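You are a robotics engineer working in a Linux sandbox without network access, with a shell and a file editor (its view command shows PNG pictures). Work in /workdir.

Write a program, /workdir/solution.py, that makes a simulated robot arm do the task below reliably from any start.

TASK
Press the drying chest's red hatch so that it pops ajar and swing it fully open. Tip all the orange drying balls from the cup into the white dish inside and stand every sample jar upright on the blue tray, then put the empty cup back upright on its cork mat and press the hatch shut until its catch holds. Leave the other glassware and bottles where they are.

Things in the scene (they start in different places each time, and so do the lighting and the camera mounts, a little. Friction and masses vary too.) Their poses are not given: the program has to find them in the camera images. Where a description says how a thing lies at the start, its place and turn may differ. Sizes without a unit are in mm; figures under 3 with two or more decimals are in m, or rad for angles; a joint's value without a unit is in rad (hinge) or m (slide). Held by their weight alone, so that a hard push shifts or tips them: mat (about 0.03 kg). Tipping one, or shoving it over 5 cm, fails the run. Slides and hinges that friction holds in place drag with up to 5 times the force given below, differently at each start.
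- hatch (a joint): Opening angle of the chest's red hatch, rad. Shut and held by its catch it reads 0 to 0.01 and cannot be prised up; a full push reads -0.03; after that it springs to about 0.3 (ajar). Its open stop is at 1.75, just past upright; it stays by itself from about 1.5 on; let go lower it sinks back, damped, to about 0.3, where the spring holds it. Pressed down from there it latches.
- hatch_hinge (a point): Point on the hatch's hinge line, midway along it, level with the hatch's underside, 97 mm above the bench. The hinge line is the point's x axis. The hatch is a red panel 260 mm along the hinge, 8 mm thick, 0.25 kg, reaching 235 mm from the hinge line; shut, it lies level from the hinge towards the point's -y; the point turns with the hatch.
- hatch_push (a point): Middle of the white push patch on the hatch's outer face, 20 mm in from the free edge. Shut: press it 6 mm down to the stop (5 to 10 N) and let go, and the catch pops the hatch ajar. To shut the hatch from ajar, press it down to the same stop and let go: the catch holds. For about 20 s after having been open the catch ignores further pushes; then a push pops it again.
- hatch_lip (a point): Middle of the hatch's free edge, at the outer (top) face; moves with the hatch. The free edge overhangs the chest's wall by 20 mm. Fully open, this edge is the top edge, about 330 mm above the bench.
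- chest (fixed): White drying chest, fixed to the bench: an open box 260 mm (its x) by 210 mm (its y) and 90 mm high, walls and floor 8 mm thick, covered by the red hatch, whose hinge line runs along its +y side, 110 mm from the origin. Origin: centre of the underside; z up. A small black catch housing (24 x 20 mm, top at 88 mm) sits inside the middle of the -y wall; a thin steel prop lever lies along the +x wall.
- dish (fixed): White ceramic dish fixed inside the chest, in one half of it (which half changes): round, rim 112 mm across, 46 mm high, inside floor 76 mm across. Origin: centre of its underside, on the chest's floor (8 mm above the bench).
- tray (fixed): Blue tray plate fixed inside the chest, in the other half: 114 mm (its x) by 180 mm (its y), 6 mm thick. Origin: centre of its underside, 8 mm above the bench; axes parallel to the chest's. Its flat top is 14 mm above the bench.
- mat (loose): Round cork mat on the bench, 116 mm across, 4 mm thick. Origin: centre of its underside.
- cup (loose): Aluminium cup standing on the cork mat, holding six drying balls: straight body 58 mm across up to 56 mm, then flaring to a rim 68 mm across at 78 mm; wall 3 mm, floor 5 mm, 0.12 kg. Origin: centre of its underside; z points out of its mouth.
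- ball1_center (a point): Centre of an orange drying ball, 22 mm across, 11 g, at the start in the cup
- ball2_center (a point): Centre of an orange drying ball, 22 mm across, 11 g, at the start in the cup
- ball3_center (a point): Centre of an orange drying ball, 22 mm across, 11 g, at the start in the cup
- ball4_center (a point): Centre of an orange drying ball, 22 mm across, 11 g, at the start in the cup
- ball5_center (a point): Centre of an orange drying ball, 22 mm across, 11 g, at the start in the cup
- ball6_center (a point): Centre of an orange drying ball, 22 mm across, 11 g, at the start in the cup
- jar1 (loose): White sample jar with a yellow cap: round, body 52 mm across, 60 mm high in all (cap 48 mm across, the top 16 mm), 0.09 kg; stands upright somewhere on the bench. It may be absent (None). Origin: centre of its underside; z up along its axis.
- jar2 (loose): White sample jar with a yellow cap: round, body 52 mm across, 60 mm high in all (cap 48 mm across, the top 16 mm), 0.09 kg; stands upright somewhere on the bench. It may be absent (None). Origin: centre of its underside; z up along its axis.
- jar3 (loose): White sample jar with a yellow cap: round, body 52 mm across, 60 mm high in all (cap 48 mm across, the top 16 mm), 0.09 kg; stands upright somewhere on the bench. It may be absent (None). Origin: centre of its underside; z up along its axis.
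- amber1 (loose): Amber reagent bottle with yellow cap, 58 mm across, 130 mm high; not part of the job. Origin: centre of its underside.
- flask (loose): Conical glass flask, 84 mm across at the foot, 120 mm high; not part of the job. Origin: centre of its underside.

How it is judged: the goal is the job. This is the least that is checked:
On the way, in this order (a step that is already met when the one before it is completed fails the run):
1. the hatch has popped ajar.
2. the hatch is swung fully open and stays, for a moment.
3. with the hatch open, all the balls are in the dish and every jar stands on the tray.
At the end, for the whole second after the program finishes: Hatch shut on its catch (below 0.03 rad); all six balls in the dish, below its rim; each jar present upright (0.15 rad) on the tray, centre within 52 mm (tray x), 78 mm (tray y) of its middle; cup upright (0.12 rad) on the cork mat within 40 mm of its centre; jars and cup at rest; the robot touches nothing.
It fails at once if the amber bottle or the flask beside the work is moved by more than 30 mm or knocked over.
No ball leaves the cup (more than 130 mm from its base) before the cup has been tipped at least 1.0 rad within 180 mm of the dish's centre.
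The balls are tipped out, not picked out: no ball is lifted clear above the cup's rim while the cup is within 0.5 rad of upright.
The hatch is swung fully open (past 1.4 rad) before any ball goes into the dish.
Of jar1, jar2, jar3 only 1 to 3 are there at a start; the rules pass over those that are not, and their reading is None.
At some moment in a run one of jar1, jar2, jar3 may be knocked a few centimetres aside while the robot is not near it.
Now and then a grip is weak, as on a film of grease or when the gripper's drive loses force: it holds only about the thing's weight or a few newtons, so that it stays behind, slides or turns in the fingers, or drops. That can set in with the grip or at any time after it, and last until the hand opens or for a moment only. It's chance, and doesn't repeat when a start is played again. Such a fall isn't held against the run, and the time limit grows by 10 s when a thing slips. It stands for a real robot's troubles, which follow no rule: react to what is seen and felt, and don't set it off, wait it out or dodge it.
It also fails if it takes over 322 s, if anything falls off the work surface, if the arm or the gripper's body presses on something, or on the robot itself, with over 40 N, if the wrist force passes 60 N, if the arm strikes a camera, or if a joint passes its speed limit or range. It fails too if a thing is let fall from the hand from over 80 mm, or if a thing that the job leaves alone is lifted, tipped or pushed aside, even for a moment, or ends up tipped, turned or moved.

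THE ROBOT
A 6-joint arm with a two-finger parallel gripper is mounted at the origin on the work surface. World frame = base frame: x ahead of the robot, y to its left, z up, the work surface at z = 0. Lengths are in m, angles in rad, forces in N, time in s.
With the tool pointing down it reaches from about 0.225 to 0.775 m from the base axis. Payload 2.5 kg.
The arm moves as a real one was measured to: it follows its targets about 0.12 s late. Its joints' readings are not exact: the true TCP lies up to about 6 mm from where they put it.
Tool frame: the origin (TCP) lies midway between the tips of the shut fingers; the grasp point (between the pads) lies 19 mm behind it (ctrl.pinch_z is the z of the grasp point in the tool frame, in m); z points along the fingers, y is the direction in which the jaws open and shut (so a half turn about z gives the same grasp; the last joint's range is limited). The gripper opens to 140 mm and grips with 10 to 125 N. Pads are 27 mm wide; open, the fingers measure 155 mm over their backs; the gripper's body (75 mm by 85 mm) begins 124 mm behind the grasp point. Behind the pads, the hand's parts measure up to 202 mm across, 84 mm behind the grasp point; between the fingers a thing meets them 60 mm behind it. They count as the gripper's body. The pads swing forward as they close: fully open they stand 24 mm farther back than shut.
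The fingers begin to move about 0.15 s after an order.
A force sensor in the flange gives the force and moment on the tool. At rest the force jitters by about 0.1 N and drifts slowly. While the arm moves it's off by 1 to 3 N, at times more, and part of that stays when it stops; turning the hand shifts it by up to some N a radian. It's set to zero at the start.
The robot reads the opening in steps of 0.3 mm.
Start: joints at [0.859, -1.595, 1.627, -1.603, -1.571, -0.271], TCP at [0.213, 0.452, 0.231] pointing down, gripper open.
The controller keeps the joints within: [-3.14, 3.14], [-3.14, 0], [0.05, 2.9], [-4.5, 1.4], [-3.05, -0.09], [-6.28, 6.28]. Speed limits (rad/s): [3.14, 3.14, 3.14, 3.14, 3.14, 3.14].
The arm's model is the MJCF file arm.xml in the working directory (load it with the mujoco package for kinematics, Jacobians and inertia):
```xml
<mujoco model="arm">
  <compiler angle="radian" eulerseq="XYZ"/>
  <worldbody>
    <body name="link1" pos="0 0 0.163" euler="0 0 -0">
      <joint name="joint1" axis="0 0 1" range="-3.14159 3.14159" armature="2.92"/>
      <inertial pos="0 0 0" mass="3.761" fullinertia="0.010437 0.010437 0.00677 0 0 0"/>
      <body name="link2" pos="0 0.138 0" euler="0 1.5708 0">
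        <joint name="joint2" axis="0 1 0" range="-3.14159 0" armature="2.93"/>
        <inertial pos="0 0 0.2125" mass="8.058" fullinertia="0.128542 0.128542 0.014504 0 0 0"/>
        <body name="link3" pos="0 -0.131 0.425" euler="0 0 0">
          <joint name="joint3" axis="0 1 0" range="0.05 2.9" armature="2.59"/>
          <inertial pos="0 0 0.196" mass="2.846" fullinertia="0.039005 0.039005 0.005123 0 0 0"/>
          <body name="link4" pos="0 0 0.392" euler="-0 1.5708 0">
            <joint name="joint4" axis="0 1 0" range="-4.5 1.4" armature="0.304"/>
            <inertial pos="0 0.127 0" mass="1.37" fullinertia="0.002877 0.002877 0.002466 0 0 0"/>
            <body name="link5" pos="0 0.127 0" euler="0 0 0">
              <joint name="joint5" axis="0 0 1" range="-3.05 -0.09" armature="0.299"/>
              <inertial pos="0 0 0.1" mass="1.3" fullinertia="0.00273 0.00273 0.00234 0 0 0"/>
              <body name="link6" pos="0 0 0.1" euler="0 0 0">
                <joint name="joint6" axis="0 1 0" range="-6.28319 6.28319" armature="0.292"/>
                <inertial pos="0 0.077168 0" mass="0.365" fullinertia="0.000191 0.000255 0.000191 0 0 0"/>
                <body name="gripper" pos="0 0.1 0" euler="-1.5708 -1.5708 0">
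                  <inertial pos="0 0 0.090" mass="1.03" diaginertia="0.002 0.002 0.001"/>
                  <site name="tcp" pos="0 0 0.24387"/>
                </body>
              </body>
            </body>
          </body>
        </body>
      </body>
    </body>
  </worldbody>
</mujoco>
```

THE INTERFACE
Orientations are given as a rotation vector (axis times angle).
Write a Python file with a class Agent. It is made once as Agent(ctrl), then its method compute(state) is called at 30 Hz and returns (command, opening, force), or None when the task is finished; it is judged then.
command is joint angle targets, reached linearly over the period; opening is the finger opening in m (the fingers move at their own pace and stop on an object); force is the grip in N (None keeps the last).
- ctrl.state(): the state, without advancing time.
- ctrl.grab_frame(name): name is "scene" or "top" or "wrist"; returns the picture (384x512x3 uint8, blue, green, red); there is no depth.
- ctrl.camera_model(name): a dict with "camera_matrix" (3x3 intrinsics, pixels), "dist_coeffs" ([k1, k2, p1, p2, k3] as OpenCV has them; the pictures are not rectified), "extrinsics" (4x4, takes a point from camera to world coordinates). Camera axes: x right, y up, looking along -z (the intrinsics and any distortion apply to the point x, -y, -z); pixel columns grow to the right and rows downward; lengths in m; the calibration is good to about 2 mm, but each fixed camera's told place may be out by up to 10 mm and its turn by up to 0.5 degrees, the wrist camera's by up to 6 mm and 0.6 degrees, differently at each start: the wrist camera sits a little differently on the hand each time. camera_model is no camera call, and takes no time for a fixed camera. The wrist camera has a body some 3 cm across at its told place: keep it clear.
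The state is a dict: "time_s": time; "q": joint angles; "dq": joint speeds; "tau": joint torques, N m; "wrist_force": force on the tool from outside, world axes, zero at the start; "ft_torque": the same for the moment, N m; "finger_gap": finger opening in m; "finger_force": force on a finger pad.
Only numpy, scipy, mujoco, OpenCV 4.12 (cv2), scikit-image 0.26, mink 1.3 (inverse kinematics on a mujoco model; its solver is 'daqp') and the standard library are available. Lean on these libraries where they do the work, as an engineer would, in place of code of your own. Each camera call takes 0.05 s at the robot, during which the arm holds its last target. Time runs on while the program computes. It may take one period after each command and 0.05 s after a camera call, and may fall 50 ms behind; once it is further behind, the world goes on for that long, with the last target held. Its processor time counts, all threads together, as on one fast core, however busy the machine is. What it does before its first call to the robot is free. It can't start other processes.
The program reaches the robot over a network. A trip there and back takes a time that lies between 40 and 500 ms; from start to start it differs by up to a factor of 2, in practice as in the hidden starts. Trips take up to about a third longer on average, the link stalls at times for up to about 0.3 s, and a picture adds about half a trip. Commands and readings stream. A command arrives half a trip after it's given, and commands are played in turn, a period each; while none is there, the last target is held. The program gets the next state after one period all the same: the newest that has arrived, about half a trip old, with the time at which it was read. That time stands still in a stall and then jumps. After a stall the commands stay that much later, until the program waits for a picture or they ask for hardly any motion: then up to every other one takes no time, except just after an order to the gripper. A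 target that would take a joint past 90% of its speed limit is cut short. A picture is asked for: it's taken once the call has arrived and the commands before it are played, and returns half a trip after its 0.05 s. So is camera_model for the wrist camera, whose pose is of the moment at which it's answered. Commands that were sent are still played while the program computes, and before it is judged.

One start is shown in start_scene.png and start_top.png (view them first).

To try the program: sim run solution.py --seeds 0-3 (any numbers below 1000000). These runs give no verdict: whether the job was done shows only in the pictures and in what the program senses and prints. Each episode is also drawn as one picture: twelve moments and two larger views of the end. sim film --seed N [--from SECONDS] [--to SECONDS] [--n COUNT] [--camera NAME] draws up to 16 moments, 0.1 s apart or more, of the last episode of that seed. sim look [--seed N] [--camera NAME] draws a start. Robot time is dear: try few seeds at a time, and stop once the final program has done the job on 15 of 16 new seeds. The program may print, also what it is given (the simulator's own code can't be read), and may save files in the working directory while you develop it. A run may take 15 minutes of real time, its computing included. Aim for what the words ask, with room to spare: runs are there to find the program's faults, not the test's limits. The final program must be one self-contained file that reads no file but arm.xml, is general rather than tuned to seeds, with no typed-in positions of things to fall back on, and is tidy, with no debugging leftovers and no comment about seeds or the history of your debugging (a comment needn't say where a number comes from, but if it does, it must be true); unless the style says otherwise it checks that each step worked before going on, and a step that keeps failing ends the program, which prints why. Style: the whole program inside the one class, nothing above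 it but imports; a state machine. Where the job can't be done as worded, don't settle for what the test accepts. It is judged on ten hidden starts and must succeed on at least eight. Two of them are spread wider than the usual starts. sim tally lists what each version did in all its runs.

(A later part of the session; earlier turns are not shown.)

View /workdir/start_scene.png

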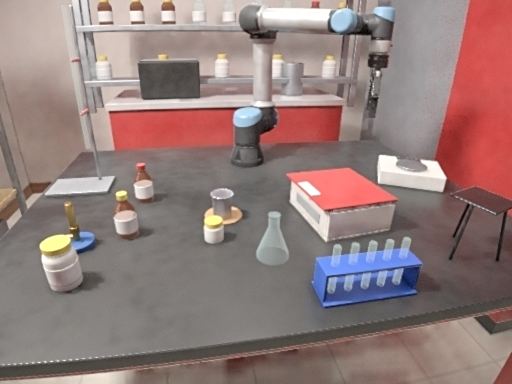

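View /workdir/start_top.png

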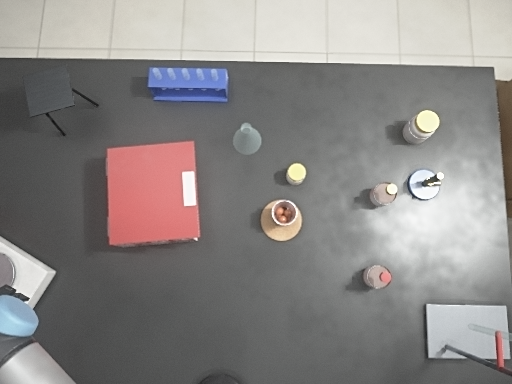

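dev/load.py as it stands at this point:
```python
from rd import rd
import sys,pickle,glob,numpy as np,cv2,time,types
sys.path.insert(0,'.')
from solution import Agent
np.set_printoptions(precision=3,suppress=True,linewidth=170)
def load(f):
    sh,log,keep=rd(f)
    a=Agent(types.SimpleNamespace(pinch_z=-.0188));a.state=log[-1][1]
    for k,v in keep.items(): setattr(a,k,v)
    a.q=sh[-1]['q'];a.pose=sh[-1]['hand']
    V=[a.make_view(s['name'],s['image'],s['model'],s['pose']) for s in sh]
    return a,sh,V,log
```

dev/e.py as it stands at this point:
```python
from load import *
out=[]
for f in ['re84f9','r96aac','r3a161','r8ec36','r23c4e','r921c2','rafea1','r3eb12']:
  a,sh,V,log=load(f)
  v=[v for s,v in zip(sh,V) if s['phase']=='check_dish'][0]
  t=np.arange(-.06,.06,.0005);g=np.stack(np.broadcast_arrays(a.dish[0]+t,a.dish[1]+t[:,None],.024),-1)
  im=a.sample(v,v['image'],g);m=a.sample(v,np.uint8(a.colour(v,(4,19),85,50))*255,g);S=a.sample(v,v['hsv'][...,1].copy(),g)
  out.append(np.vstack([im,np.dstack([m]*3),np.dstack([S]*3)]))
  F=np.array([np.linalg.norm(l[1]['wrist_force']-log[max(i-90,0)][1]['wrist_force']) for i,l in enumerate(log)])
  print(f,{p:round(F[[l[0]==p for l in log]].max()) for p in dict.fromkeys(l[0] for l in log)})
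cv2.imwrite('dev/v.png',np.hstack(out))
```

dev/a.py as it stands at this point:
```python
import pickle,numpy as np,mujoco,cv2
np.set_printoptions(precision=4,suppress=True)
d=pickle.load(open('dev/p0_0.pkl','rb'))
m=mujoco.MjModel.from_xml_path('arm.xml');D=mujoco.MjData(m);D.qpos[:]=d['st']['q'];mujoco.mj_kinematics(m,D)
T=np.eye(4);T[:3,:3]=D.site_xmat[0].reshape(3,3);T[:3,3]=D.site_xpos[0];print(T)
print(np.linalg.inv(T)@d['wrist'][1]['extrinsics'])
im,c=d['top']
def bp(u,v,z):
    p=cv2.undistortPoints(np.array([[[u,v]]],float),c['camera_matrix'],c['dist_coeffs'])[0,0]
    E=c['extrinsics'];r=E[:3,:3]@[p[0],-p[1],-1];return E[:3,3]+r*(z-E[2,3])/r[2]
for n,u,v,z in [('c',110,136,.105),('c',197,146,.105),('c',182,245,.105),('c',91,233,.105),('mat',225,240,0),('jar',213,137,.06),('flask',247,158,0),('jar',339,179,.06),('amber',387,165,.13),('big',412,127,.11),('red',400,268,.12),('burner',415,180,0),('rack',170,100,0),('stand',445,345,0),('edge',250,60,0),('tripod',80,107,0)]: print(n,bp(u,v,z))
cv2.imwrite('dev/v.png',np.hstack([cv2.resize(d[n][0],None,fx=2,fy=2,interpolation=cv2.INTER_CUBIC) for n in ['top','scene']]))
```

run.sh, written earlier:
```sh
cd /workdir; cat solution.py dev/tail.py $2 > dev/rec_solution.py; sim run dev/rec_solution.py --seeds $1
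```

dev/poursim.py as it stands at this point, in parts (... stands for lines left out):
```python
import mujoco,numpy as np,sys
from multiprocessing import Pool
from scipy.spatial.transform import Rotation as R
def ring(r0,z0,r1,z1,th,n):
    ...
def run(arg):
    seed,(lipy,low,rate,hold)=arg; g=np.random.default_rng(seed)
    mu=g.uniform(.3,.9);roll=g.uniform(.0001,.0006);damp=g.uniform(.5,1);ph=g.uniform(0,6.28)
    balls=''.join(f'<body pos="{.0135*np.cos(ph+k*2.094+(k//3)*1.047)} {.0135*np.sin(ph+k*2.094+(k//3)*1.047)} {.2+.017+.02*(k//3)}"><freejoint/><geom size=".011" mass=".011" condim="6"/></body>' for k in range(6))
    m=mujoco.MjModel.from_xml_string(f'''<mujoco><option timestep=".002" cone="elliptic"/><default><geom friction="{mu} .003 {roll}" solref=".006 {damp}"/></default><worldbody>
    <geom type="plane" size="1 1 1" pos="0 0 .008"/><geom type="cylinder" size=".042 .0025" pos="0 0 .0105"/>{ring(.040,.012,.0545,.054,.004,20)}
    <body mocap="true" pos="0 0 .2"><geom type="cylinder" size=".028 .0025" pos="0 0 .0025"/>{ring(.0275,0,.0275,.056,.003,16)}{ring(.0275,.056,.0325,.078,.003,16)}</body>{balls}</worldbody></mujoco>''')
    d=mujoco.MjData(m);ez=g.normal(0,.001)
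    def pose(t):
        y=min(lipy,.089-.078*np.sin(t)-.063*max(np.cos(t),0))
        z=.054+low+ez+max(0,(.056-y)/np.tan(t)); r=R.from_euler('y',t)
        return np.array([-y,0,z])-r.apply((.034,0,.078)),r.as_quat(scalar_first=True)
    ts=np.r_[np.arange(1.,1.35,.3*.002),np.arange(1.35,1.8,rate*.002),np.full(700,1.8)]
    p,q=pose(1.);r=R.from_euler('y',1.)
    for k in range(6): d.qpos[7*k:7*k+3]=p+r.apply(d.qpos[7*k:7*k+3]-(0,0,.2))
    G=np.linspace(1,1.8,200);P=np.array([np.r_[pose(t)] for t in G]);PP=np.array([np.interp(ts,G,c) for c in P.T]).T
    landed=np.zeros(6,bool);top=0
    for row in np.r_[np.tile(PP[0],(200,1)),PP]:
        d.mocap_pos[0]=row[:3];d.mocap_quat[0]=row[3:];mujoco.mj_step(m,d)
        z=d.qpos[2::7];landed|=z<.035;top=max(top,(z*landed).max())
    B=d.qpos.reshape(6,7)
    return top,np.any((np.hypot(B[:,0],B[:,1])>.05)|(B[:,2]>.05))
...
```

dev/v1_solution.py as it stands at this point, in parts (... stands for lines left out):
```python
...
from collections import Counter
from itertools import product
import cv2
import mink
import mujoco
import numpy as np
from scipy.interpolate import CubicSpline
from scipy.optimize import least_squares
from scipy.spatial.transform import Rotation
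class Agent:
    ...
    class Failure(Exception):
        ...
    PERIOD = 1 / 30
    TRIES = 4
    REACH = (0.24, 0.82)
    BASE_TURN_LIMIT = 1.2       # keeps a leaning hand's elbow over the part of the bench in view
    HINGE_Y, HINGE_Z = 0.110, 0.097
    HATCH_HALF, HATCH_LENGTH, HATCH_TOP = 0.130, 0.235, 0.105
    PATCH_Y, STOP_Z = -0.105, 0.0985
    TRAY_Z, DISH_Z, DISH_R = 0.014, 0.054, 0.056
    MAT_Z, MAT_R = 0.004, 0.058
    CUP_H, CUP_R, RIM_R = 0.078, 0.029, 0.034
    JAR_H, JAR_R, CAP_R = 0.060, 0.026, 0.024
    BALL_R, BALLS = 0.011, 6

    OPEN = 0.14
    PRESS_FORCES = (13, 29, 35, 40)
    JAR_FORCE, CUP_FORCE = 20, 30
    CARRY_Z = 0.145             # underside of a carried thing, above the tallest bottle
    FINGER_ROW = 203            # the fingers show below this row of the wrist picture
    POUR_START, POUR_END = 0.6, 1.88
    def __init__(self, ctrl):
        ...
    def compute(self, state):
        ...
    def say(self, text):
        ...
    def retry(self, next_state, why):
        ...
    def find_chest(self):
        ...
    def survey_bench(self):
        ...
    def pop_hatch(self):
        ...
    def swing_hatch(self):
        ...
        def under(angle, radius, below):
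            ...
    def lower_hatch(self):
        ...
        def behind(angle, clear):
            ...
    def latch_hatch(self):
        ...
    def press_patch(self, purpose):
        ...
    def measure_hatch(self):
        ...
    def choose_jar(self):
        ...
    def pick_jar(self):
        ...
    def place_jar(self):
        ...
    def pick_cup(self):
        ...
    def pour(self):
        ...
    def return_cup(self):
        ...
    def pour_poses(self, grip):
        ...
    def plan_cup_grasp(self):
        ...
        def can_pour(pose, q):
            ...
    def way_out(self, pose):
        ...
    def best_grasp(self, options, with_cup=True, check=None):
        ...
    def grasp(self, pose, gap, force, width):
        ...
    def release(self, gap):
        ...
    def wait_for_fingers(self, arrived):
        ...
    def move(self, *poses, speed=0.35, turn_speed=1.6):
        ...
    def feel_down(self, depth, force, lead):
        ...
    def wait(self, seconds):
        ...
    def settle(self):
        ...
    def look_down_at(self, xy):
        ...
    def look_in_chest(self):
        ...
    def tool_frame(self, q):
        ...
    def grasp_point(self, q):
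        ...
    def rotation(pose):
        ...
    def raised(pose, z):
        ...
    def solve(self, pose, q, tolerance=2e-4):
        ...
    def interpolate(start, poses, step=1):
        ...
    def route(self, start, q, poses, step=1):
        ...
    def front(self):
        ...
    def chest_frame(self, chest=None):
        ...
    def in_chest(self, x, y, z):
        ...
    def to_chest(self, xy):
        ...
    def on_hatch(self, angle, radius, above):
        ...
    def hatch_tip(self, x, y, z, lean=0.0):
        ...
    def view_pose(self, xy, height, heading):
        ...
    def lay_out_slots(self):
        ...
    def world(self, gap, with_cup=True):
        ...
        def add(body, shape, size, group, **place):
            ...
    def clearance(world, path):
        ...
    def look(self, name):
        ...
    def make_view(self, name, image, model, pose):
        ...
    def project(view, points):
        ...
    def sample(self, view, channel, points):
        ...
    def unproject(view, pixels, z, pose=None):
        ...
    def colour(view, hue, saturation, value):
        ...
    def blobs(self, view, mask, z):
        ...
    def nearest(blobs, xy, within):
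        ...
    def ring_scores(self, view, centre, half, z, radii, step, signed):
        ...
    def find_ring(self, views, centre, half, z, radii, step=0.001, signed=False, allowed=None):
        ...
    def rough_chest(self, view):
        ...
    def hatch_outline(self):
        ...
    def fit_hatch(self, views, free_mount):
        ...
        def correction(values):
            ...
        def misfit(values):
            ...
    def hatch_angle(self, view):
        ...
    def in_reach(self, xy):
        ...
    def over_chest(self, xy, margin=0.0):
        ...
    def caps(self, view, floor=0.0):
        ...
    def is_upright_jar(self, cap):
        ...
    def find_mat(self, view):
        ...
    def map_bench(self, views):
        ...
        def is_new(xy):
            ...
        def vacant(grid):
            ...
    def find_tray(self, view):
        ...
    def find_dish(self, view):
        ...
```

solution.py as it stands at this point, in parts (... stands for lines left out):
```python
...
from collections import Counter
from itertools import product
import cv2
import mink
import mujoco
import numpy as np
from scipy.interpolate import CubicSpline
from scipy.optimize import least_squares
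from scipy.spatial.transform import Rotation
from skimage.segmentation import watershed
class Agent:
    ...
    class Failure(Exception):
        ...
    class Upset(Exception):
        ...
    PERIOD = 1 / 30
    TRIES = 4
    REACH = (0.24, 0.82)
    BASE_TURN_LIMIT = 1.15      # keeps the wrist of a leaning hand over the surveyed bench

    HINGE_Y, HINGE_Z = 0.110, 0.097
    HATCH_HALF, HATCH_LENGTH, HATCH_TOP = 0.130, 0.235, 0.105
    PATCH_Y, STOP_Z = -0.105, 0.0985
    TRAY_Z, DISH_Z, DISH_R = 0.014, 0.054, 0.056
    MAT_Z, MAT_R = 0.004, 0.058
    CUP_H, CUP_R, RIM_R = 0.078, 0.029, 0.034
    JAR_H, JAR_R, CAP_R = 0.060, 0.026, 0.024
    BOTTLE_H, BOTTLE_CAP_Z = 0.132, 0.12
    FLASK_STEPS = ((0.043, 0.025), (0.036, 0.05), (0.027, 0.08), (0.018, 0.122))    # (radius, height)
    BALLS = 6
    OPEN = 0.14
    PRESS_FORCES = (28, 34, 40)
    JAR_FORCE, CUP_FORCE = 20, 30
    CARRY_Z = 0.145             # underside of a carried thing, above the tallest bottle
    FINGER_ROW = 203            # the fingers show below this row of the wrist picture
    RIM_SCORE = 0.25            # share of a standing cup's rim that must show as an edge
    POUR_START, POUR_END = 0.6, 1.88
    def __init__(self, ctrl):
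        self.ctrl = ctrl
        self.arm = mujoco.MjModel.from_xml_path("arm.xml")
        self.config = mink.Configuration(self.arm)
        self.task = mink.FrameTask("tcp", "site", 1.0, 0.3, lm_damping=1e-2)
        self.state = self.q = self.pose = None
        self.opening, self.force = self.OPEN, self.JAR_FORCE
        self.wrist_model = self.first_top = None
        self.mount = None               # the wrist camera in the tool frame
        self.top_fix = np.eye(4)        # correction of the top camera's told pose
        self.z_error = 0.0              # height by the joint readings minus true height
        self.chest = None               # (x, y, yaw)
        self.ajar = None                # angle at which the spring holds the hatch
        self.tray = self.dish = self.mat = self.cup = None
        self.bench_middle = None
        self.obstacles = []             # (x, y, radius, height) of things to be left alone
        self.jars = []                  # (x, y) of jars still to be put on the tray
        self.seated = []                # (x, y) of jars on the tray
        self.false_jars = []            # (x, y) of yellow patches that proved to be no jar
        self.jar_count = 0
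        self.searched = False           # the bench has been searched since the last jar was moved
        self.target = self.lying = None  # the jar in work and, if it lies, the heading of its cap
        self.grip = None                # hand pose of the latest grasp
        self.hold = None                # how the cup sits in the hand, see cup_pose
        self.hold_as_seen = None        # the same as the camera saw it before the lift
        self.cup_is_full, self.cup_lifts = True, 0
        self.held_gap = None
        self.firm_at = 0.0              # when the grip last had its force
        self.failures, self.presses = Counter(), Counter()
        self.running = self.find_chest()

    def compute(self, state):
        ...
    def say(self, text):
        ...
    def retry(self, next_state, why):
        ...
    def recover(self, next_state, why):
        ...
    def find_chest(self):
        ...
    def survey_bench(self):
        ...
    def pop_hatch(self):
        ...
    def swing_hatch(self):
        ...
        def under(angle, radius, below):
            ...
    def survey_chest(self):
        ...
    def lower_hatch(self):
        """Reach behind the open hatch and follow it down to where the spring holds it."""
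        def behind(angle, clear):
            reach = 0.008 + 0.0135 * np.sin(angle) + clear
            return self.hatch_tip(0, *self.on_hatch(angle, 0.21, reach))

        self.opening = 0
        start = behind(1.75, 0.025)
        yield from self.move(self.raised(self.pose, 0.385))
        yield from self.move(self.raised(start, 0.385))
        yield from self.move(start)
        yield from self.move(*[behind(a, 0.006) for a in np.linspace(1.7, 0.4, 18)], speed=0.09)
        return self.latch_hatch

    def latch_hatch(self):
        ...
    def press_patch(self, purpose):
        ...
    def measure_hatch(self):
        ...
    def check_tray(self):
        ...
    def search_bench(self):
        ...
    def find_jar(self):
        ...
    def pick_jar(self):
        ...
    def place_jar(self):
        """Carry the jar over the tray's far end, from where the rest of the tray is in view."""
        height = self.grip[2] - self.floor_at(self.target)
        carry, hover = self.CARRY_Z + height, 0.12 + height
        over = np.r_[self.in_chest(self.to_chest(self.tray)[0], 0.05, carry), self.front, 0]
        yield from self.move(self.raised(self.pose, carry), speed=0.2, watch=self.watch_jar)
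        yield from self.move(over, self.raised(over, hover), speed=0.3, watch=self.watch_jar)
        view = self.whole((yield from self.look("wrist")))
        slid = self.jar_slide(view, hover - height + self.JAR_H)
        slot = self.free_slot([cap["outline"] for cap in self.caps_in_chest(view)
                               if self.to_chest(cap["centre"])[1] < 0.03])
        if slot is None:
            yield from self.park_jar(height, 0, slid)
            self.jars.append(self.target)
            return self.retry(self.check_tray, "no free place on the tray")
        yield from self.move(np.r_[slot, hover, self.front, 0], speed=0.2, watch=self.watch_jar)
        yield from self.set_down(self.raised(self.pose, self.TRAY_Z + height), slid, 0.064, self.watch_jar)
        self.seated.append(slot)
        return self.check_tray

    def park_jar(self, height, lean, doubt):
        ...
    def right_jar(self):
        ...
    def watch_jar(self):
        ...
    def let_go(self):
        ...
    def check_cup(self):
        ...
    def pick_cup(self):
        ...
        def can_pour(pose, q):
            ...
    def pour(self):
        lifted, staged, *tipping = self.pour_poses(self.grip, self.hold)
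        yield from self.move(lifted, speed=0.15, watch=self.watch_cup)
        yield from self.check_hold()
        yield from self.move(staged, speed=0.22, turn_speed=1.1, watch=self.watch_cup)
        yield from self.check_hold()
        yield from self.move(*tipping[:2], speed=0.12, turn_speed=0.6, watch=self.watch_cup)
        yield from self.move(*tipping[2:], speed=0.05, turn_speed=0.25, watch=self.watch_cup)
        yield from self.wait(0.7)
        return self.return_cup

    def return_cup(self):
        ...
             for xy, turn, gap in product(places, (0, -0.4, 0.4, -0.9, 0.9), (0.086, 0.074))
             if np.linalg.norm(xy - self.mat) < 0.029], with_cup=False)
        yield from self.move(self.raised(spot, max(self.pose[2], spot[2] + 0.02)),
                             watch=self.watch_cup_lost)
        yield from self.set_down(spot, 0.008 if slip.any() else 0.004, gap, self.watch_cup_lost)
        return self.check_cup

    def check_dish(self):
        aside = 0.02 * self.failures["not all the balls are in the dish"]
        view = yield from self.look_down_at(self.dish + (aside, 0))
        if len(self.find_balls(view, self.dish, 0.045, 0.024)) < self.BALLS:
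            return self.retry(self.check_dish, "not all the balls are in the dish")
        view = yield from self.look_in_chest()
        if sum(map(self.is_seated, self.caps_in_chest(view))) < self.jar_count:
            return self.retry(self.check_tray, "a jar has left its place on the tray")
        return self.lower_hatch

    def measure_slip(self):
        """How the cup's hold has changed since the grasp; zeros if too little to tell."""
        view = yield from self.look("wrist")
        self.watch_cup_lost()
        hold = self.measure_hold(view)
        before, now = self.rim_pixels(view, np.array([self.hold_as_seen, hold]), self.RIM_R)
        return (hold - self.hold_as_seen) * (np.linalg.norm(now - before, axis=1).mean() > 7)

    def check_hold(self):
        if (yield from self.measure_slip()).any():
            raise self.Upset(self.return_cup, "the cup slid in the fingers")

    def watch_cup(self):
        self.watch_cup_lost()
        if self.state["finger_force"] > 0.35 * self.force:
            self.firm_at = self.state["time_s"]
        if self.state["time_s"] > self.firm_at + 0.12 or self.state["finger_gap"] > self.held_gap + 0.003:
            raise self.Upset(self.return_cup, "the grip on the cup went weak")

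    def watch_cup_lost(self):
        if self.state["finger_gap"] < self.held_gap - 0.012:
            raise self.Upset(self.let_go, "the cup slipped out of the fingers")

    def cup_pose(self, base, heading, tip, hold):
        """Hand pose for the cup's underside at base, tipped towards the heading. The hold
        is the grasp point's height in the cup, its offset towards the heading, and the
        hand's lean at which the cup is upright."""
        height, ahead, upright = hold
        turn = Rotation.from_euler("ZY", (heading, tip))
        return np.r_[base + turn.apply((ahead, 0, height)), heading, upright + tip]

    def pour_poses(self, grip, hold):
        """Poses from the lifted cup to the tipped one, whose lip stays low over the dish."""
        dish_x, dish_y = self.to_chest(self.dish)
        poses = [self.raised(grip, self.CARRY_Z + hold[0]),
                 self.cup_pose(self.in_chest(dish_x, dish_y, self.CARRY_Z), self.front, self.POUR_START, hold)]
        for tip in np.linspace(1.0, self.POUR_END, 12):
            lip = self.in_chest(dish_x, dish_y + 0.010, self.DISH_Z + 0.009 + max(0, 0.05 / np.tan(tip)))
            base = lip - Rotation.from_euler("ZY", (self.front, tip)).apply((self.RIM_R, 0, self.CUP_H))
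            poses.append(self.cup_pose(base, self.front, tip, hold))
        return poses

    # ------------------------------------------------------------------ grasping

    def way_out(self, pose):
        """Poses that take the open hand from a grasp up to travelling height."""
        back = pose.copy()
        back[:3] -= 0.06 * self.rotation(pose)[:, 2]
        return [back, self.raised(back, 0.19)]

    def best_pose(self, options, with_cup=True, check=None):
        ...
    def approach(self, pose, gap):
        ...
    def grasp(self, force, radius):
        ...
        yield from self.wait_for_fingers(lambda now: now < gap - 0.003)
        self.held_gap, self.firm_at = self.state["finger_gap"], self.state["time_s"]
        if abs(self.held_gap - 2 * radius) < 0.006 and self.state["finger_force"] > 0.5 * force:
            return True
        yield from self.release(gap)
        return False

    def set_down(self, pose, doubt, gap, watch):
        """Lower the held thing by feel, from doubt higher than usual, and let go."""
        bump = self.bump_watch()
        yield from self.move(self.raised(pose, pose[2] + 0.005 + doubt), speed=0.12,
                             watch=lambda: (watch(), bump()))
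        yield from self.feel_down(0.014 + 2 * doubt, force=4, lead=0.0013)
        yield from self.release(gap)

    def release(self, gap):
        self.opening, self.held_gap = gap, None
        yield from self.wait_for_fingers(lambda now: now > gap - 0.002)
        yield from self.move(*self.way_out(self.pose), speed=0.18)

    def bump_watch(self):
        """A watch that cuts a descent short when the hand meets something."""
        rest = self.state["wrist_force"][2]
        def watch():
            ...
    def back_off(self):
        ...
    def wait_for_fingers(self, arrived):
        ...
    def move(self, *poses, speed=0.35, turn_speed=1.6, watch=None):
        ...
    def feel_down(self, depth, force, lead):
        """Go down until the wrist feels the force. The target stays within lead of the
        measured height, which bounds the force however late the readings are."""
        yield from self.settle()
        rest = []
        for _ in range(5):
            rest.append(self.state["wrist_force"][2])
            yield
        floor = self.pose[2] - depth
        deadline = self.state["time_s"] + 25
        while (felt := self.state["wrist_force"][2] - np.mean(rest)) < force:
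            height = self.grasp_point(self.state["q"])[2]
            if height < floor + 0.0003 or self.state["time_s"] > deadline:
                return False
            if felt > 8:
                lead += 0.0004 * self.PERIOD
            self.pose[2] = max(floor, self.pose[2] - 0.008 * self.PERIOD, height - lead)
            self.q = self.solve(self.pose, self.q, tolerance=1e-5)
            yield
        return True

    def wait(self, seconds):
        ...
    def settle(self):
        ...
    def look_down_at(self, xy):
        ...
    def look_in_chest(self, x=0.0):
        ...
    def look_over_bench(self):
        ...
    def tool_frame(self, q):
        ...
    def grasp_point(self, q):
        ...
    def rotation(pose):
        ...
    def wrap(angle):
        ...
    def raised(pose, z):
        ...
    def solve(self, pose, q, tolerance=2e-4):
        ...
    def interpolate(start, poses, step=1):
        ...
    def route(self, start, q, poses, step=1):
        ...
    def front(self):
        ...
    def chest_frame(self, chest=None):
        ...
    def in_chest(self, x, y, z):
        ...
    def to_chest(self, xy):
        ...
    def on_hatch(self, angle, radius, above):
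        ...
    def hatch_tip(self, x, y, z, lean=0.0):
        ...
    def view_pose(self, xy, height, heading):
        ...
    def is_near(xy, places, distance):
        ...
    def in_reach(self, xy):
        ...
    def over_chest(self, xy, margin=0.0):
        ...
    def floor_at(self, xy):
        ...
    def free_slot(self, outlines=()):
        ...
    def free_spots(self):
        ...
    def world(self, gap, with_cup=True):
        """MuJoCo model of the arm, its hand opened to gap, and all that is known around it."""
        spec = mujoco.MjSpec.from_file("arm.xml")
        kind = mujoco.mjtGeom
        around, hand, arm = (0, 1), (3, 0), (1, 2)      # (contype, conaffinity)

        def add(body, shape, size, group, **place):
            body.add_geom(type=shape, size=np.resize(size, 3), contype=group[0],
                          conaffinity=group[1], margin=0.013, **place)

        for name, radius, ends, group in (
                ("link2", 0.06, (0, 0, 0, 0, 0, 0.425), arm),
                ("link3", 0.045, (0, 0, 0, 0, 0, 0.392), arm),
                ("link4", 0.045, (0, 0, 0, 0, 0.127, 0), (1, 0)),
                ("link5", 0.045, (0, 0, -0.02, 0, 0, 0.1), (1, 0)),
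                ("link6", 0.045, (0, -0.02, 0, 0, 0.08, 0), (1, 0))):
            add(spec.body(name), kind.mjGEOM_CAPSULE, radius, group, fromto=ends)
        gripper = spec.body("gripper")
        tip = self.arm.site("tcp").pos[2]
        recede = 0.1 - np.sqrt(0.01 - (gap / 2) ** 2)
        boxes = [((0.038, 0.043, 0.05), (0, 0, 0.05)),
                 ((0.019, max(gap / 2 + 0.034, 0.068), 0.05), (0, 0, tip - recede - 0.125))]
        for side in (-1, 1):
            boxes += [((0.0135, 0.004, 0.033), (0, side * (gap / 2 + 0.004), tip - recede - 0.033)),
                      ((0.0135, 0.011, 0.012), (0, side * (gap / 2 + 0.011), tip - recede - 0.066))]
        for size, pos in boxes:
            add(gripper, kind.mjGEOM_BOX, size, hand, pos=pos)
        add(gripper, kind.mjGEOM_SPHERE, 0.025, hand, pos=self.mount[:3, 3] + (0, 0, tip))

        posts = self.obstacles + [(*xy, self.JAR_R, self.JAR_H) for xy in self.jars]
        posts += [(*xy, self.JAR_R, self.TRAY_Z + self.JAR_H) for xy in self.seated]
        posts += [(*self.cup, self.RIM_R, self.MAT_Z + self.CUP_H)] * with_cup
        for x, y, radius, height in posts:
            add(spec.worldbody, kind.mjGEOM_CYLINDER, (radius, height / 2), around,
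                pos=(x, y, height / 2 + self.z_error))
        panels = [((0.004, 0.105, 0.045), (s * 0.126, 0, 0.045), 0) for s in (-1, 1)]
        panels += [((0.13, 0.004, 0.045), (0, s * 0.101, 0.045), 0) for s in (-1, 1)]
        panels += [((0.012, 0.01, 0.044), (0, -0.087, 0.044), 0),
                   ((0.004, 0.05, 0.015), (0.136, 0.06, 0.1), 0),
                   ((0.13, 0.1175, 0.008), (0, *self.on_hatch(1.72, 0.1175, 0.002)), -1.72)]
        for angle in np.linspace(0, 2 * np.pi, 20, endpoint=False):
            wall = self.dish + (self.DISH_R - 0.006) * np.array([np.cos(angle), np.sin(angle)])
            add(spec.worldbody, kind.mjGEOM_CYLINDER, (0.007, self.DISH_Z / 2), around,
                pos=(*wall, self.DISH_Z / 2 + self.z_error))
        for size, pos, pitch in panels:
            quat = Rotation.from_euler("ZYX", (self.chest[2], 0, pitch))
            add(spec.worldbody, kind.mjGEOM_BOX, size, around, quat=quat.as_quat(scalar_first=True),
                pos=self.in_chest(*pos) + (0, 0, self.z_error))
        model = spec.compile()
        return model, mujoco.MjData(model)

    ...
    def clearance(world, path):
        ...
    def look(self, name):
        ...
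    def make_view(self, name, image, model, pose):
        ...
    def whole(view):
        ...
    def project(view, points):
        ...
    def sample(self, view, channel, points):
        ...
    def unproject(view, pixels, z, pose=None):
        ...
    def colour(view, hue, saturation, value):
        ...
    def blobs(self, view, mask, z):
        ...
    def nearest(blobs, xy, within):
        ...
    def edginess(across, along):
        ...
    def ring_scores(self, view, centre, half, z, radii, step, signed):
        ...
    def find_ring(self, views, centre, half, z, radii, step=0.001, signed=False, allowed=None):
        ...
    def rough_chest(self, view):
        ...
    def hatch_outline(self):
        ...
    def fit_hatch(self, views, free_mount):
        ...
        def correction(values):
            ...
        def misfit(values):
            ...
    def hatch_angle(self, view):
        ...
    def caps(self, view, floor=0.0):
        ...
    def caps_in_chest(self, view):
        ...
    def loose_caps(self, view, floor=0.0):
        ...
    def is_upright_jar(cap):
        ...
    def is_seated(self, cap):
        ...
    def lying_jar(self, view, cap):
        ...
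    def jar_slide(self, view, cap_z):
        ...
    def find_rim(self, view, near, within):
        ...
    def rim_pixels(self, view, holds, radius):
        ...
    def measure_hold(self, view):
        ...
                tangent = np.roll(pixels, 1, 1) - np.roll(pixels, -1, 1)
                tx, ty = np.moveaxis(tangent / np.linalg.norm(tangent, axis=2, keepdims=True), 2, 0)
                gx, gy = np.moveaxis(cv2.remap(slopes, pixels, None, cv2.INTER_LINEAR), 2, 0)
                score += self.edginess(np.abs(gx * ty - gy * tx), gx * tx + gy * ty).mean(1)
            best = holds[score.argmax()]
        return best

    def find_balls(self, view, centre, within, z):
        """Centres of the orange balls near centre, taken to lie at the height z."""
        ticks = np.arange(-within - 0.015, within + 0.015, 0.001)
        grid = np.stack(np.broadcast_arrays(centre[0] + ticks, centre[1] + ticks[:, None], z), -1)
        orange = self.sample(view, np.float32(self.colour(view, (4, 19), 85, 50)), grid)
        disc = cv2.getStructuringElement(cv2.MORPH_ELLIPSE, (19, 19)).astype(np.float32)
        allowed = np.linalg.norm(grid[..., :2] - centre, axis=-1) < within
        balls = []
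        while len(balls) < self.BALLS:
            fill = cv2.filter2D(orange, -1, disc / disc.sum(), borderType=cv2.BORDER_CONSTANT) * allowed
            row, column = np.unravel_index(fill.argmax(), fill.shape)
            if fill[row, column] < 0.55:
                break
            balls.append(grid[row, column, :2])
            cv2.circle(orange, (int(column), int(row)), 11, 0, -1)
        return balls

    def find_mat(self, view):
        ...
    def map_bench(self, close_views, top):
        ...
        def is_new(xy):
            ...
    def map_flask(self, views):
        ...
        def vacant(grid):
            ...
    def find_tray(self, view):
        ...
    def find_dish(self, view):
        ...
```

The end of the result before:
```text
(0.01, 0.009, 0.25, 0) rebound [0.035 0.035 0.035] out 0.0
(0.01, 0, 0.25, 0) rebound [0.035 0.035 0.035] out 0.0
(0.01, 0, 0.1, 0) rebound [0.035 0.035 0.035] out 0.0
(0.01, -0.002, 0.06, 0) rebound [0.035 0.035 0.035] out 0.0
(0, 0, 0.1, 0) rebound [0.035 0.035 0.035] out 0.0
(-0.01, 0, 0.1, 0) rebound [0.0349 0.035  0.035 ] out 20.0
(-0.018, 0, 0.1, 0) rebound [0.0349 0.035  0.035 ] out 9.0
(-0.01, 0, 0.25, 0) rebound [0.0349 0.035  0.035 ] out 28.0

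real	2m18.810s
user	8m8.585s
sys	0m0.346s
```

```bash
cd /workdir; sed -i 's/mu=g.uniform(.3,.9);roll=g.uniform(.0001,.0006);damp=g.uniform(.5,1)/mu=g.uniform(.4,1.2);roll=g.uniform(.00003,.0003);damp=g.uniform(.15,.35)/; s/solref=".006/solref=".012/; s/for cfg in \[.*\]:/for cfg in [(.01,.009,.25,0),(.01,0,.25,0),(.01,0,.1,0),(.003,0,.1,0),(.003,0,.05,0),(-.003,0,.1,0)]:/' dev/poursim.py; time python dev/poursim.py
```

```text
(0.01, 0.009, 0.25, 0) rebound [0.0353 0.0438 0.0551] out 4.0
(0.01, 0, 0.25, 0) rebound [0.0352 0.0421 0.0515] out 0.0
(0.01, 0, 0.1, 0) rebound [0.0372 0.047  0.0538] out 0.0
(0.003, 0, 0.1, 0) rebound [0.035  0.0402 0.0485] out 0.0
(0.003, 0, 0.05, 0) rebound [0.0351 0.0414 0.0547] out 0.0
(-0.003, 0, 0.1, 0) rebound [0.0349 0.0355 0.0433] out 1.0

real	1m22.568s
user	4m55.632s
sys	0m0.356s
```

```bash
cd /workdir; python - <<'E'
s=open('solution.py').read()
def between(a,b,new):
    global s
    i=s.index(a); j=s.index(b,i); s=s[:i]+new+s[j:]
def rep(a,b):
    global s
    assert a in s,a
    s=s.replace(a,b)
between("    def pour_poses","    # ------------------------------------------------------------------ grasping",'''    def pour_poses(self, grip, hold):
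        """Poses from the lifted cup to the tipped one. The lip stays by the dish's middle and
        as low as the dish's rim and the chest's back wall allow, so that the balls fall softly."""
        dish_x, dish_y = self.to_chest(self.dish)
        poses = [self.raised(grip, self.CARRY_Z + hold[0]),
                 self.cup_pose(self.in_chest(dish_x, dish_y, self.CARRY_Z), self.front, self.POUR_START, hold)]
        for tip in np.linspace(1.0, self.POUR_END, 12):
            behind_lip = self.CUP_H * np.sin(tip) + (self.RIM_R + self.CUP_R) * max(np.cos(tip), 0)
            y = min(dish_y + 0.003, self.BACK_WALL_Y - 0.009 - behind_lip)
            z = self.DISH_Z + 0.002 + max(0, (dish_y + self.DISH_R - y) / np.tan(tip))
            lip_in_cup = Rotation.from_euler("ZY", (self.front, tip)).apply((self.RIM_R, 0, self.CUP_H))
            poses.append(self.cup_pose(self.in_chest(dish_x, y, z) - lip_in_cup, self.front, tip, hold))
        return poses

''')
rep("    TRAY_Z, DISH_Z","    FLOOR_Z, BACK_WALL_Y = 0.008, 0.097\n    TRAY_Z, DISH_Z")
rep("    BALLS = 6","    BALL_R, BALLS = 0.011, 6")
rep("0.6, 1.88","0.6, 1.85")
rep('''        yield from self.move(*tipping[:2], speed=0.12, turn_speed=0.6, watch=self.watch_cup)
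        yield from self.move(*tipping[2:], speed=0.05, turn_speed=0.25, watch=self.watch_cup)
''','''        yield from self.move(*tipping[:4], speed=0.1, turn_speed=0.5, watch=self.watch_cup)
        yield from self.move(*tipping[4:], speed=0.05, turn_speed=0.2, watch=self.watch_cup)
''')
between("        def behind(angle, clear):","        return self.latch_hatch",'''        def behind(angle, clear):
            upright = np.clip((angle - 0.4) / 1.2, 0, 1)    # leaning and keeping near save reach
            y, z = self.on_hatch(angle, 0.21, 0.008 + 0.02 * np.sin(angle) + clear)
            return self.hatch_tip(-0.09 * upright, y, z, lean=0.3 * upright)

        self.opening = 0
        start = behind(1.75, 0.022)
        yield from self.move(self.hatch_tip(-0.09, 0.04, 0.355, lean=0.3))
        yield from self.move(self.raised(start, self.pose[2]))
        yield from self.move(start)
        yield from self.move(*[behind(a, 0.004) for a in np.linspace(1.7, 0.4, 18)], speed=0.09)
''')
between("    def set_down","    def release",'''    def set_down(self, pose, doubt, gap, watch):
        """Lower the held thing by feel, from doubt higher than usual, and let go."""
        bump, free = self.bump_watch(), self.state["wrist_force"][2]
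        yield from self.move(self.raised(pose, pose[2] + 0.006 + doubt), speed=0.12,
                             watch=lambda: (watch(), bump()))
        yield from self.settle()
        if self.state["wrist_force"][2] < free + 6:
            yield from self.feel_down(0.014 + 2 * doubt, force=4, lead=0.0013)
        yield from self.release(gap)

''')
rep('''self.state["time_s"] + 25''','''self.state["time_s"] + 15''')
rep('''        slid = self.jar_slide(view, hover - height + self.JAR_H)
''','''        slid = self.jar_slide(view, hover - height + self.JAR_H)
        if self.over_chest(self.target):
            slid += self.TRAY_Z - self.FLOOR_Z
''')
between("    def check_dish","    def measure_slip",'''    def check_dish(self):
        view = yield from self.look_down_at(self.dish)
        if len(self.find_balls(view, self.dish, 0.045, 0.024)) < self.BALLS:
            view = yield from self.look_in_chest()
            spilt = [xy for xy in self.find_balls(view, self.chest[:2], 0.15, 0.02, 2 * self.BALLS)
                     if self.over_chest(xy, -0.012) and np.linalg.norm(xy - self.dish) > 0.047]
            if not spilt:
                return self.retry(self.check_cup, "not all the balls are in the dish")
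            self.target = spilt[0]
            return self.retry(self.fetch_ball, "a ball lies beside the dish")
        view = yield from self.look_in_chest()
        if sum(map(self.is_seated, self.caps_in_chest(view))) < self.jar_count:
            return self.retry(self.check_tray, "a jar has left its place on the tray")
        return self.lower_hatch

    def fetch_ball(self):
        """Put a ball that bounced out of the dish back into it."""
        on_tray = abs(self.to_chest(self.target)[0] - self.to_chest(self.tray)[0]) < 0.057
        floor = self.TRAY_Z if on_tray else self.FLOOR_Z
        options = []
        for turn, lean, shift in product(np.radians(np.arange(-90, 90, 22.5)), (0, -0.3, 0.3), (0, -0.007, 0.007)):
            heading = self.front + turn
            xy = self.target + shift * np.array([np.cos(heading), np.sin(heading)])
            pose = np.r_[xy, floor + 0.002 + 0.0135 * abs(lean), heading, lean]
            pose[:3] += self.ctrl.pinch_z * self.rotation(pose)[:, 2]
            options += [(pose, gap, 0.01 * abs(lean) + 0.5 * abs(shift) + 0.8 * (0.034 - gap))
                        for gap in (0.034, 0.027)]
        yield from self.approach(*self.best_pose(options))
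        if (yield from self.grasp(self.JAR_FORCE, self.BALL_R)):
            yield from self.move(self.raised(self.pose, self.pose[2] + 0.065), speed=0.1)
            yield from self.move(np.r_[self.dish, self.pose[2:4], 0], speed=0.1)
            yield from self.move(self.raised(self.pose, 0.062), speed=0.1)
            yield from self.release(0.034)
        return self.check_dish

''')
rep("def find_balls(self, view, centre, within, z):","def find_balls(self, view, centre, within, z, most=BALLS):")
rep("while len(balls) < self.BALLS:","while len(balls) < most:")
between("        boxes = [((0.038","        for side in (-1, 1):\n            boxes",'''        boxes = [((0.038, 0.043, 0.05), (0, 0, 0.05))]
        for behind, length, least in ((0.0875, 0.025, 0), (0.1175, 0.035, 0.06), (0.155, 0.04, 0.068)):
            boxes.append(((0.019, max(gap / 2 + 0.034, least), length / 2), (0, 0, tip - recede - behind)))
''')
open('solution.py','w').write(s)
E
cat > dev/e.py <<'E'
from load import *
a,sh,V,log=load('re84f9')
v=V[-3];B=a.find_balls(v,a.chest[:2],.15,.02,12);print([a.to_chest(b) for b in B])
def drive(g,n=10**6):
    for _ in range(n):
        a.state=dict(a.state,q=a.q)
        try: next(g)
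        except StopIteration as e: return e.value
q0,p0=a.q.copy(),a.pose.copy()
class Stop(Exception):pass
def ap(p,g): raise Stop(p,g)
a.approach=ap
for xy in [(-.105,-.078),(-.11,-.085),(-.06,-.08),(-.06,.08),(-.1,.06),(-.02,.07),(.06,0),(.015,0)]:
    a.target=a.in_chest(*xy,0)[:2]
    try: drive(a.fetch_ball())
    except Exception as e: print(xy,repr(e))
E
python dev/e.py
cat > dev/reach.py <<'E'
from load import *
from multiprocessing import Pool
a,sh,V,log=load('re84f9'); qs=np.array([0.859,-1.595,1.627,-1.603,-1.571,-0.271])
class Stop(Exception):pass
def drive(g):
    while True:
        a.state=dict(a.state,q=a.q,finger_gap=.056,finger_force=30,time_s=0)
        try: next(g)
        except StopIteration as e: return e.value
def trial(seed):
    g=np.random.default_rng(seed);a.chest=np.array([g.uniform(.49,.63),g.uniform(.13,.27),g.uniform(-.3,.3)]);sg=g.choice([-1,1])
    a.tray=a.in_chest(sg*.064,0,0)[:2];a.dish=a.in_chest(-sg*.064,0,0)[:2]
    def place(lo,hi,others,m):
        while True:
            p=g.uniform(lo,hi)
            if not a.over_chest(p,m) and all(np.linalg.norm(p-o)>.115 for o in others): return p
    a.cup=a.mat=place((.36,-.33),(.66,.05),[],.07);fl=place((.55,-.2),(.78,.02),[a.cup],.06);am=place((.45,-.48),(.7,-.28),[a.cup,fl],.1);red=place((.3,-.5),(.45,-.4),[a.cup,am],.1)
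    a.obstacles=[(*fl,r,h) for r,h in a.FLASK_STEPS]+[(*am,.031,.132),(*red,.033,.132)];a.jars=[];a.seated=[a.in_chest(sg*.06,y,0)[:2] for y in(-.06,0,.06)]
    a.q=qs.copy();T=a.tool_frame(a.q);a.pose=np.r_[a.grasp_point(a.q),np.arctan2(T[1,0],T[0,0]),0];a.say=lambda t:0
    def look(n): return None;yield
    a.look=look;a.ajar=.29;a.find_tray=lambda v:1;step='calib'
    try:
        for turn, aside in ((np.pi, (-0.06, 0)), (np.pi / 2, (0, -0.06)), (0, (-0.06, 0))): drive(a.move(a.view_pose(a.in_chest(*aside,0)[:2],.55,a.front+turn)))
        step='over';a.bench_middle=np.array([.58,-.28]);drive(a.look_over_bench());drive(a.move(a.hatch_tip(0,-.105,.2)))
        step='swing';drive(a.swing_hatch());step='chest';drive(a.look_in_chest(.064));step='cupview';drive(a.look_down_at(a.cup))
        step='cup';a.measure_hold=lambda v:a.hold;a.cup_lifts=0
        def grasp(f,r): yield from a.move(a.grip);a.held_gap=.056;return True
        def slip(): return np.zeros(3);yield
        def sd(p,d,gp,w): yield from a.move(p);yield from a.move(*a.way_out(a.pose))
        a.grasp=grasp;a.measure_slip=slip;a.set_down=sd
        drive(a.pick_cup());step='pour';drive(a.pour());step='ret';drive(a.return_cup());drive(a.look_down_at(a.cup));drive(a.look_in_chest())
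        step='lower';drive(a.lower_hatch())
    except Exception as e: return (step,repr(e),a.chest,a.to_chest(a.cup),a.cup,fl)
with Pool(4) as p:
    R=p.map(trial,range(160))
for r in R:
    if r: print(*r)
E
OMP_NUM_THREADS=1 python dev/reach.py
```

```text
[array([-0.111, -0.085]), array([-0.059,  0.008]), array([-0.057,  0.031]), array([-0.035,  0.011]), array([-0.079,  0.027]), array([-0.039, -0.016])]
(-0.105, -0.078) Failure('there is no room for the hand')
(-0.11, -0.085) Failure('there is no room for the hand')
(-0.06, -0.08) Stop(array([ 0.508,  0.141,  0.029, -1.645,  0.   ]), 0.027)
(-0.06, 0.08) Stop(array([ 0.519,  0.287,  0.029, -1.645,  0.   ]), 0.034)
(-0.1, 0.06) Failure('there is no room for the hand')
(-0.02, 0.07) Stop(array([ 0.559,  0.281,  0.029, -1.645,  0.   ]), 0.034)
(0.06, 0) Stop(array([ 0.633,  0.205,  0.035, -1.645,  0.   ]), 0.034)
(0.015, 0) Stop(array([ 0.589,  0.209,  0.035, -3.216,  0.   ]), 0.034)
```

```bash
cd /workdir; cat > dev/x_cup.py <<'E'
_B2=Agent
class Agent(_B2):
    """test only: skips the jars and injects a fault into the first pour"""
    mode=None;t0=None
    def check_tray(s):
        s.jar_count=0; s.mode={0.5617:'weak',0.5467:'loose',0.5586:'spill'}.get(round(s.chest[0],4),'loose2'); s.say(s.mode)
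        return s.check_cup
        yield
    def pour_poses(s,grip,hold):
        P=super().pour_poses(grip,hold)
        if s.mode=='spill':
            for p in P[2:]: p[:3]+=s.chest_frame()[:3,:3]@(0,-.040,.012)
        return P
    def lower_hatch(s):
        return None
        yield
    def compute(s,st):
        on=s.running.__name__ in('pour','return_cup','recover') and s.cup_lifts==1 and s.held_gap
        tip=s.pose[4]-s.grip[4] if on else 0
        if s.mode=='weak' and on and (tip>1.15 or s.t0): s.t0=1; st=dict(st,finger_force=2.)
        r=super().compute(st)
        if r and on and s.mode=='loose' and (tip>.1 or s.t0): s.t0=1; r=(r[0],.059,r[2])
        if r and on and s.mode=='loose2' and tip>.1 and tip<.5 and s.running.__name__=='pour': r=(r[0],.059,r[2])
        return r
E
time bash dev/run.sh 7,8,16,20 dev/x_cup.py | grep -v "fit\|angle\|drawn"
```

```text
seed 7: ran (92.93 s, 1.7 s of it while the program computed)
  peaks (forces smoothed over 0.04 s; joint_speed as a share of its limit): {'wrist_N': 32.62, 'joint_speed': 0.53}
  printed:
       rec r2f553
      32.3 s  weak
       rim [0.    0.001] 0.55
       balls 6
       pose [ 0.541 -0.119  0.039 -1.136 -0.96 ] 0.086 room 0.025
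       hold [ 0.001 -0.002 -0.016] 0.0 px
      39.5 s  pour
       hold [ 0.001 -0.002 -0.016] 0.0 px
       hold [ 0.001 -0.002  0.024] 2.0 px
       grip 46.0 gap 0.0556 F 2.0
      46.1 s  retrying: the grip on the cup went weak
      46.1 s  return_cup
       hold [ 0.001 -0.002 -0.016] 0.0 px
       pose [ 0.541 -0.12   0.039 -1.136 -0.96 ] 0.086 room 0.025
       rim [-0.001  0.   ] 0.55
       balls 6
       pose [ 0.54  -0.12   0.039 -1.136 -0.96 ] 0.086 room 0.025
       hold [-0.    -0.002 -0.016] 0.9 px
      63.8 s  pour
       hold [-0.    -0.002 -0.016] 0.0 px
       hold [ 0.001 -0.002  0.024] 2.0 px
      74.8 s  return_cup
       hold [ 0.002 -0.005  0.008] 1.0 px
       pose [ 0.541 -0.12   0.039 -1.136 -0.96 ] 0.086 room 0.025
       rim [-0.001 -0.001] 0.53
       balls 0
      88.0 s  check_dish
       balls 6
      91.5 s  lower_hatch
      91.5 s  done
seed 8: ran (93.26 s, 1.81 s of it while the program computed)
  peaks (forces smoothed over 0.04 s; joint_speed as a share of its limit): {'wrist_N': 33.79, 'joint_speed': 0.53}
  printed:
       rec r2af69
      34.6 s  loose
       rim [ 0.008 -0.002] 0.51
       balls 5
       pose [ 0.508 -0.188  0.039 -1.487 -0.96 ] 0.086 room 0.025
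       hold [ 0.001 -0.004  0.   ] 0.0 px
      42.6 s  pour
       hold [ 0.002 -0.005  0.008] 0.2 px
       grip 46.0 gap 0.0583 F 6.3
       grip 46.0 gap 0.0588 F 0.0
       grip 46.1 gap 0.0591 F 3.2
      46.1 s  retrying: the grip on the cup went weak
      46.1 s  return_cup
       hold [ 0.007 -0.004 -0.016] 6.6 px
       pose [ 0.5   -0.186  0.039 -1.487 -0.96 ] 0.086 room 0.025
       rim [-0.001 -0.002] 0.53
       balls 5
       pose [ 0.499 -0.188  0.039 -1.487 -0.96 ] 0.086 room 0.025
       hold [-0.002  0.    -0.04 ] 1.0 px
      61.3 s  pour
       hold [ 0.002 -0.005  0.016] 1.7 px
       hold [ 0.001 -0.    -0.016] 4.5 px
      73.4 s  return_cup
       hold [-0.003  0.001 -0.04 ] 0.2 px
       pose [ 0.5   -0.186  0.039 -1.487 -0.96 ] 0.086 room 0.025
       rim [-0.001 -0.001] 0.47
       balls 0
      87.7 s  check_dish
       balls 6
      91.8 s  lower_hatch
      91.8 s  done
seed 16: ran (70.05 s, 1.44 s of it while the program computed)
  peaks (forces smoothed over 0.04 s; joint_speed as a share of its limit): {'wrist_N': 32.74, 'joint_speed': 0.53}
  printed:
       rec r515e4
      33.0 s  spill
       rim [0.011 0.011] 0.55
       balls 6
       pose [ 0.594 -0.169  0.039 -1.357 -0.96 ] 0.086 room 0.025
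       hold [ 0.002 -0.006  0.024] 0.0 px
      40.6 s  pour
       hold [ 0.002 -0.006  0.024] 0.0 px
       hold [ 0.003 -0.004  0.024] 3.3 px
      51.6 s  return_cup
       hold [ 0.001 -0.004  0.024] 0.6 px
       pose [ 0.583 -0.18   0.039 -1.357 -0.96 ] 0.086 room 0.025
       rim [-0.001 -0.001] 0.54
       balls 0
      64.9 s  check_dish
       balls 0
       balls 6
      68.4 s  retrying: a ball lies beside the dish
      68.4 s  fetch_ball
      68.4 s  giving up: there is no room for the hand
seed 20: ran (90.3 s, 1.7 s of it while the program computed)
  peaks (forces smoothed over 0.04 s; joint_speed as a share of its limit): {'wrist_N': 33.85, 'joint_speed': 0.53}
  printed:
       rec r8c4a7
      33.1 s  loose2
       rim [-0.011  0.008] 0.59
       balls 5
       pose [ 0.551 -0.157  0.039 -1.303 -0.96 ] 0.086 room 0.025
       hold [ 0.001 -0.005  0.   ] 0.0 px
      40.9 s  pour
       hold [ 0.002 -0.006  0.016] 0.6 px
       grip 44.0 gap 0.0578 F 2.2
       grip 44.0 gap 0.0588 F 0.3
       grip 44.0 gap 0.0591 F 2.8
      44.1 s  retrying: the grip on the cup went weak
      44.1 s  return_cup
       grip 44.5 gap 0.0572 F 29.6
       grip 44.6 gap 0.0559 F 31.9
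       hold [ 0.004  0.001 -0.224] 6.9 px
       pose [ 0.562 -0.165  0.039 -1.303 -0.96 ] 0.086 room 0.025
       rim [-0.001  0.004] 0.55
       balls 6
       pose [ 0.561 -0.161  0.039 -1.303 -0.96 ] 0.086 room 0.025
       hold [ 0.    -0.002 -0.016] 1.3 px
      59.9 s  pour
       hold [-0.002 -0.001 -0.024] 0.7 px
       hold [ 0.001 -0.001 -0.016] 3.1 px
      71.2 s  return_cup
       hold [ 0.    -0.003 -0.016] 1.0 px
       pose [ 0.562 -0.165  0.039 -1.303 -0.96 ] 0.086 room 0.025
       rim [-0.001 -0.001] 0.54
       balls 0
      85.3 s  check_dish
       balls 6
      88.8 s  lower_hatch
      88.8 s  done
4 run

real	3m40.267s
user	0m0.061s
sys	0m0.011s
```

```bash
cd /workdir; python - <<'E'
s=open('solution.py').read()
def between(a,b,new):
    global s
    i=s.index(a); j=s.index(b,i); s=s[:i]+new+s[j:]
def rep(a,b):
    global s
    assert a in s,a
    s=s.replace(a,b)
rep('''        return (hold - self.hold_as_seen) * (np.linalg.norm(now - before, axis=1).mean() > 7)
''','''        slip = hold - self.hold_as_seen
        return slip * (np.linalg.norm(now - before, axis=1).mean() > 7 or abs(slip[2]) > 0.15)
''')
rep("            spilt = [xy for xy in self.find_balls(view, self.chest[:2], 0.15, 0.02, 2 * self.BALLS)\n                     if","            self.spilt = [xy for xy in self.find_balls(view, self.chest[:2], 0.15, 0.02, 2 * self.BALLS)\n                          if")
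rep("if not spilt:","if not self.spilt:")
rep("            self.target = spilt[0]\n","")
rep("        self.jar_count = 0\n","        self.spilt = []                 # (x, y) of balls beside the dish\n        self.jar_count = 0\n")
between("        on_tray = abs(","            pose[:3] += self.ctrl.pinch_z * self.rotation(pose)[:, 2]\n            options +=",'''        options = []
        for ball, turn, lean, shift in product(self.spilt, np.radians(np.arange(-90, 90, 22.5)),
                                               (0, -0.3, 0.3), (0, -0.007, 0.007)):
            on_tray = abs(self.to_chest(ball)[0] - self.to_chest(self.tray)[0]) < 0.057
            tip_z = (self.TRAY_Z if on_tray else self.FLOOR_Z) + 0.002 + 0.0135 * abs(lean)
            heading = self.front + turn
            pose = np.r_[ball + shift * np.array([np.cos(heading), np.sin(heading)]), tip_z, heading, lean]
''')
open('solution.py','w').write(s)
E
cat > dev/forces.py <<'E'
from load import *
for f in sys.argv[1:]:
  a,sh,V,log=load(f)
  F=np.array([np.linalg.norm(l[1]['wrist_force']-log[max(i-12,0)][1]['wrist_force']) for i,l in enumerate(log)])
  print(f,{p:round(F[[l[0]==p for l in log]].max()) for p in dict.fromkeys(l[0] for l in log)})
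E
python dev/forces.py r2f553 r2af69 r8c4a7; sed -i 's/(0,-.040,.012)/(.045*(1 if s.to_chest(s.tray)[0]>0 else -1),0,.012)/' dev/x_cup.py;  bash dev/run.sh 16 dev/x_cup.py | grep -v "fit\|angle\|drawn\|hold"
```

```text
r2f553 {'find_chest': 5, 'survey_bench': 5, 'pop_hatch': 34, 'swing_hatch': 6, 'survey_chest': 3, 'check_cup': 4, 'pick_cup': 8, 'pour': 7, 'recover': 1, 'return_cup': 12, 'check_dish': 4, 'lower_hatch': 1}
r2af69 {'find_chest': 5, 'survey_bench': 4, 'pop_hatch': 35, 'swing_hatch': 6, 'survey_chest': 3, 'check_cup': 5, 'pick_cup': 5, 'pour': 6, 'recover': 2, 'return_cup': 12, 'check_dish': 4, 'lower_hatch': 1}
r8c4a7 {'find_chest': 4, 'survey_bench': 5, 'pop_hatch': 34, 'swing_hatch': 6, 'survey_chest': 4, 'check_cup': 5, 'pick_cup': 8, 'pour': 6, 'recover': 1, 'return_cup': 13, 'check_dish': 4, 'lower_hatch': 1}
seed 16: ran (117.94 s, 1.88 s of it while the program computed)
  peaks (forces smoothed over 0.04 s; joint_speed as a share of its limit): {'wrist_N': 32.69, 'joint_speed': 0.53}
  printed:
       rec r21851
      33.2 s  spill
       rim [0.011 0.011] 0.55
       balls 6
       pose [ 0.594 -0.169  0.039 -1.357 -0.96 ] 0.086 room 0.025
      40.7 s  pour
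      52.1 s  return_cup
       pose [ 0.583 -0.18   0.039 -1.357 -0.96 ] 0.086 room 0.025
       rim [-0.001 -0.001] 0.54
       balls 0
      65.6 s  check_dish
       balls 3
       balls 5
      69.2 s  retrying: a ball lies beside the dish
      69.2 s  fetch_ball
       pose [ 0.483  0.194  0.038 -3.189 -0.3  ] 0.034 room 0.025
      80.3 s  check_dish
       balls 4
       balls 5
      83.9 s  retrying: a ball lies beside the dish
      83.9 s  fetch_ball
       pose [ 0.461  0.171  0.038 -3.189 -0.3  ] 0.034 room 0.007
       grip 89.0 gap 0.0199 F 14.8
      95.2 s  check_dish
       balls 5
       balls 5
      99.0 s  retrying: not all the balls are in the dish
       rim [-0.001 -0.001] 0.55
       balls 0
     101.2 s  check_dish
       balls 5
       balls 5
     104.8 s  retrying: not all the balls are in the dish
       rim [-0.001 -0.001] 0.55
       balls 0
     107.1 s  check_dish
       balls 5
       balls 5
     110.7 s  retrying: not all the balls are in the dish
       rim [-0.001 -0.001] 0.55
       balls 0
     113.0 s  check_dish
       balls 5
       balls 5
     116.5 s  giving up: not all the balls are in the dish
1 run
```

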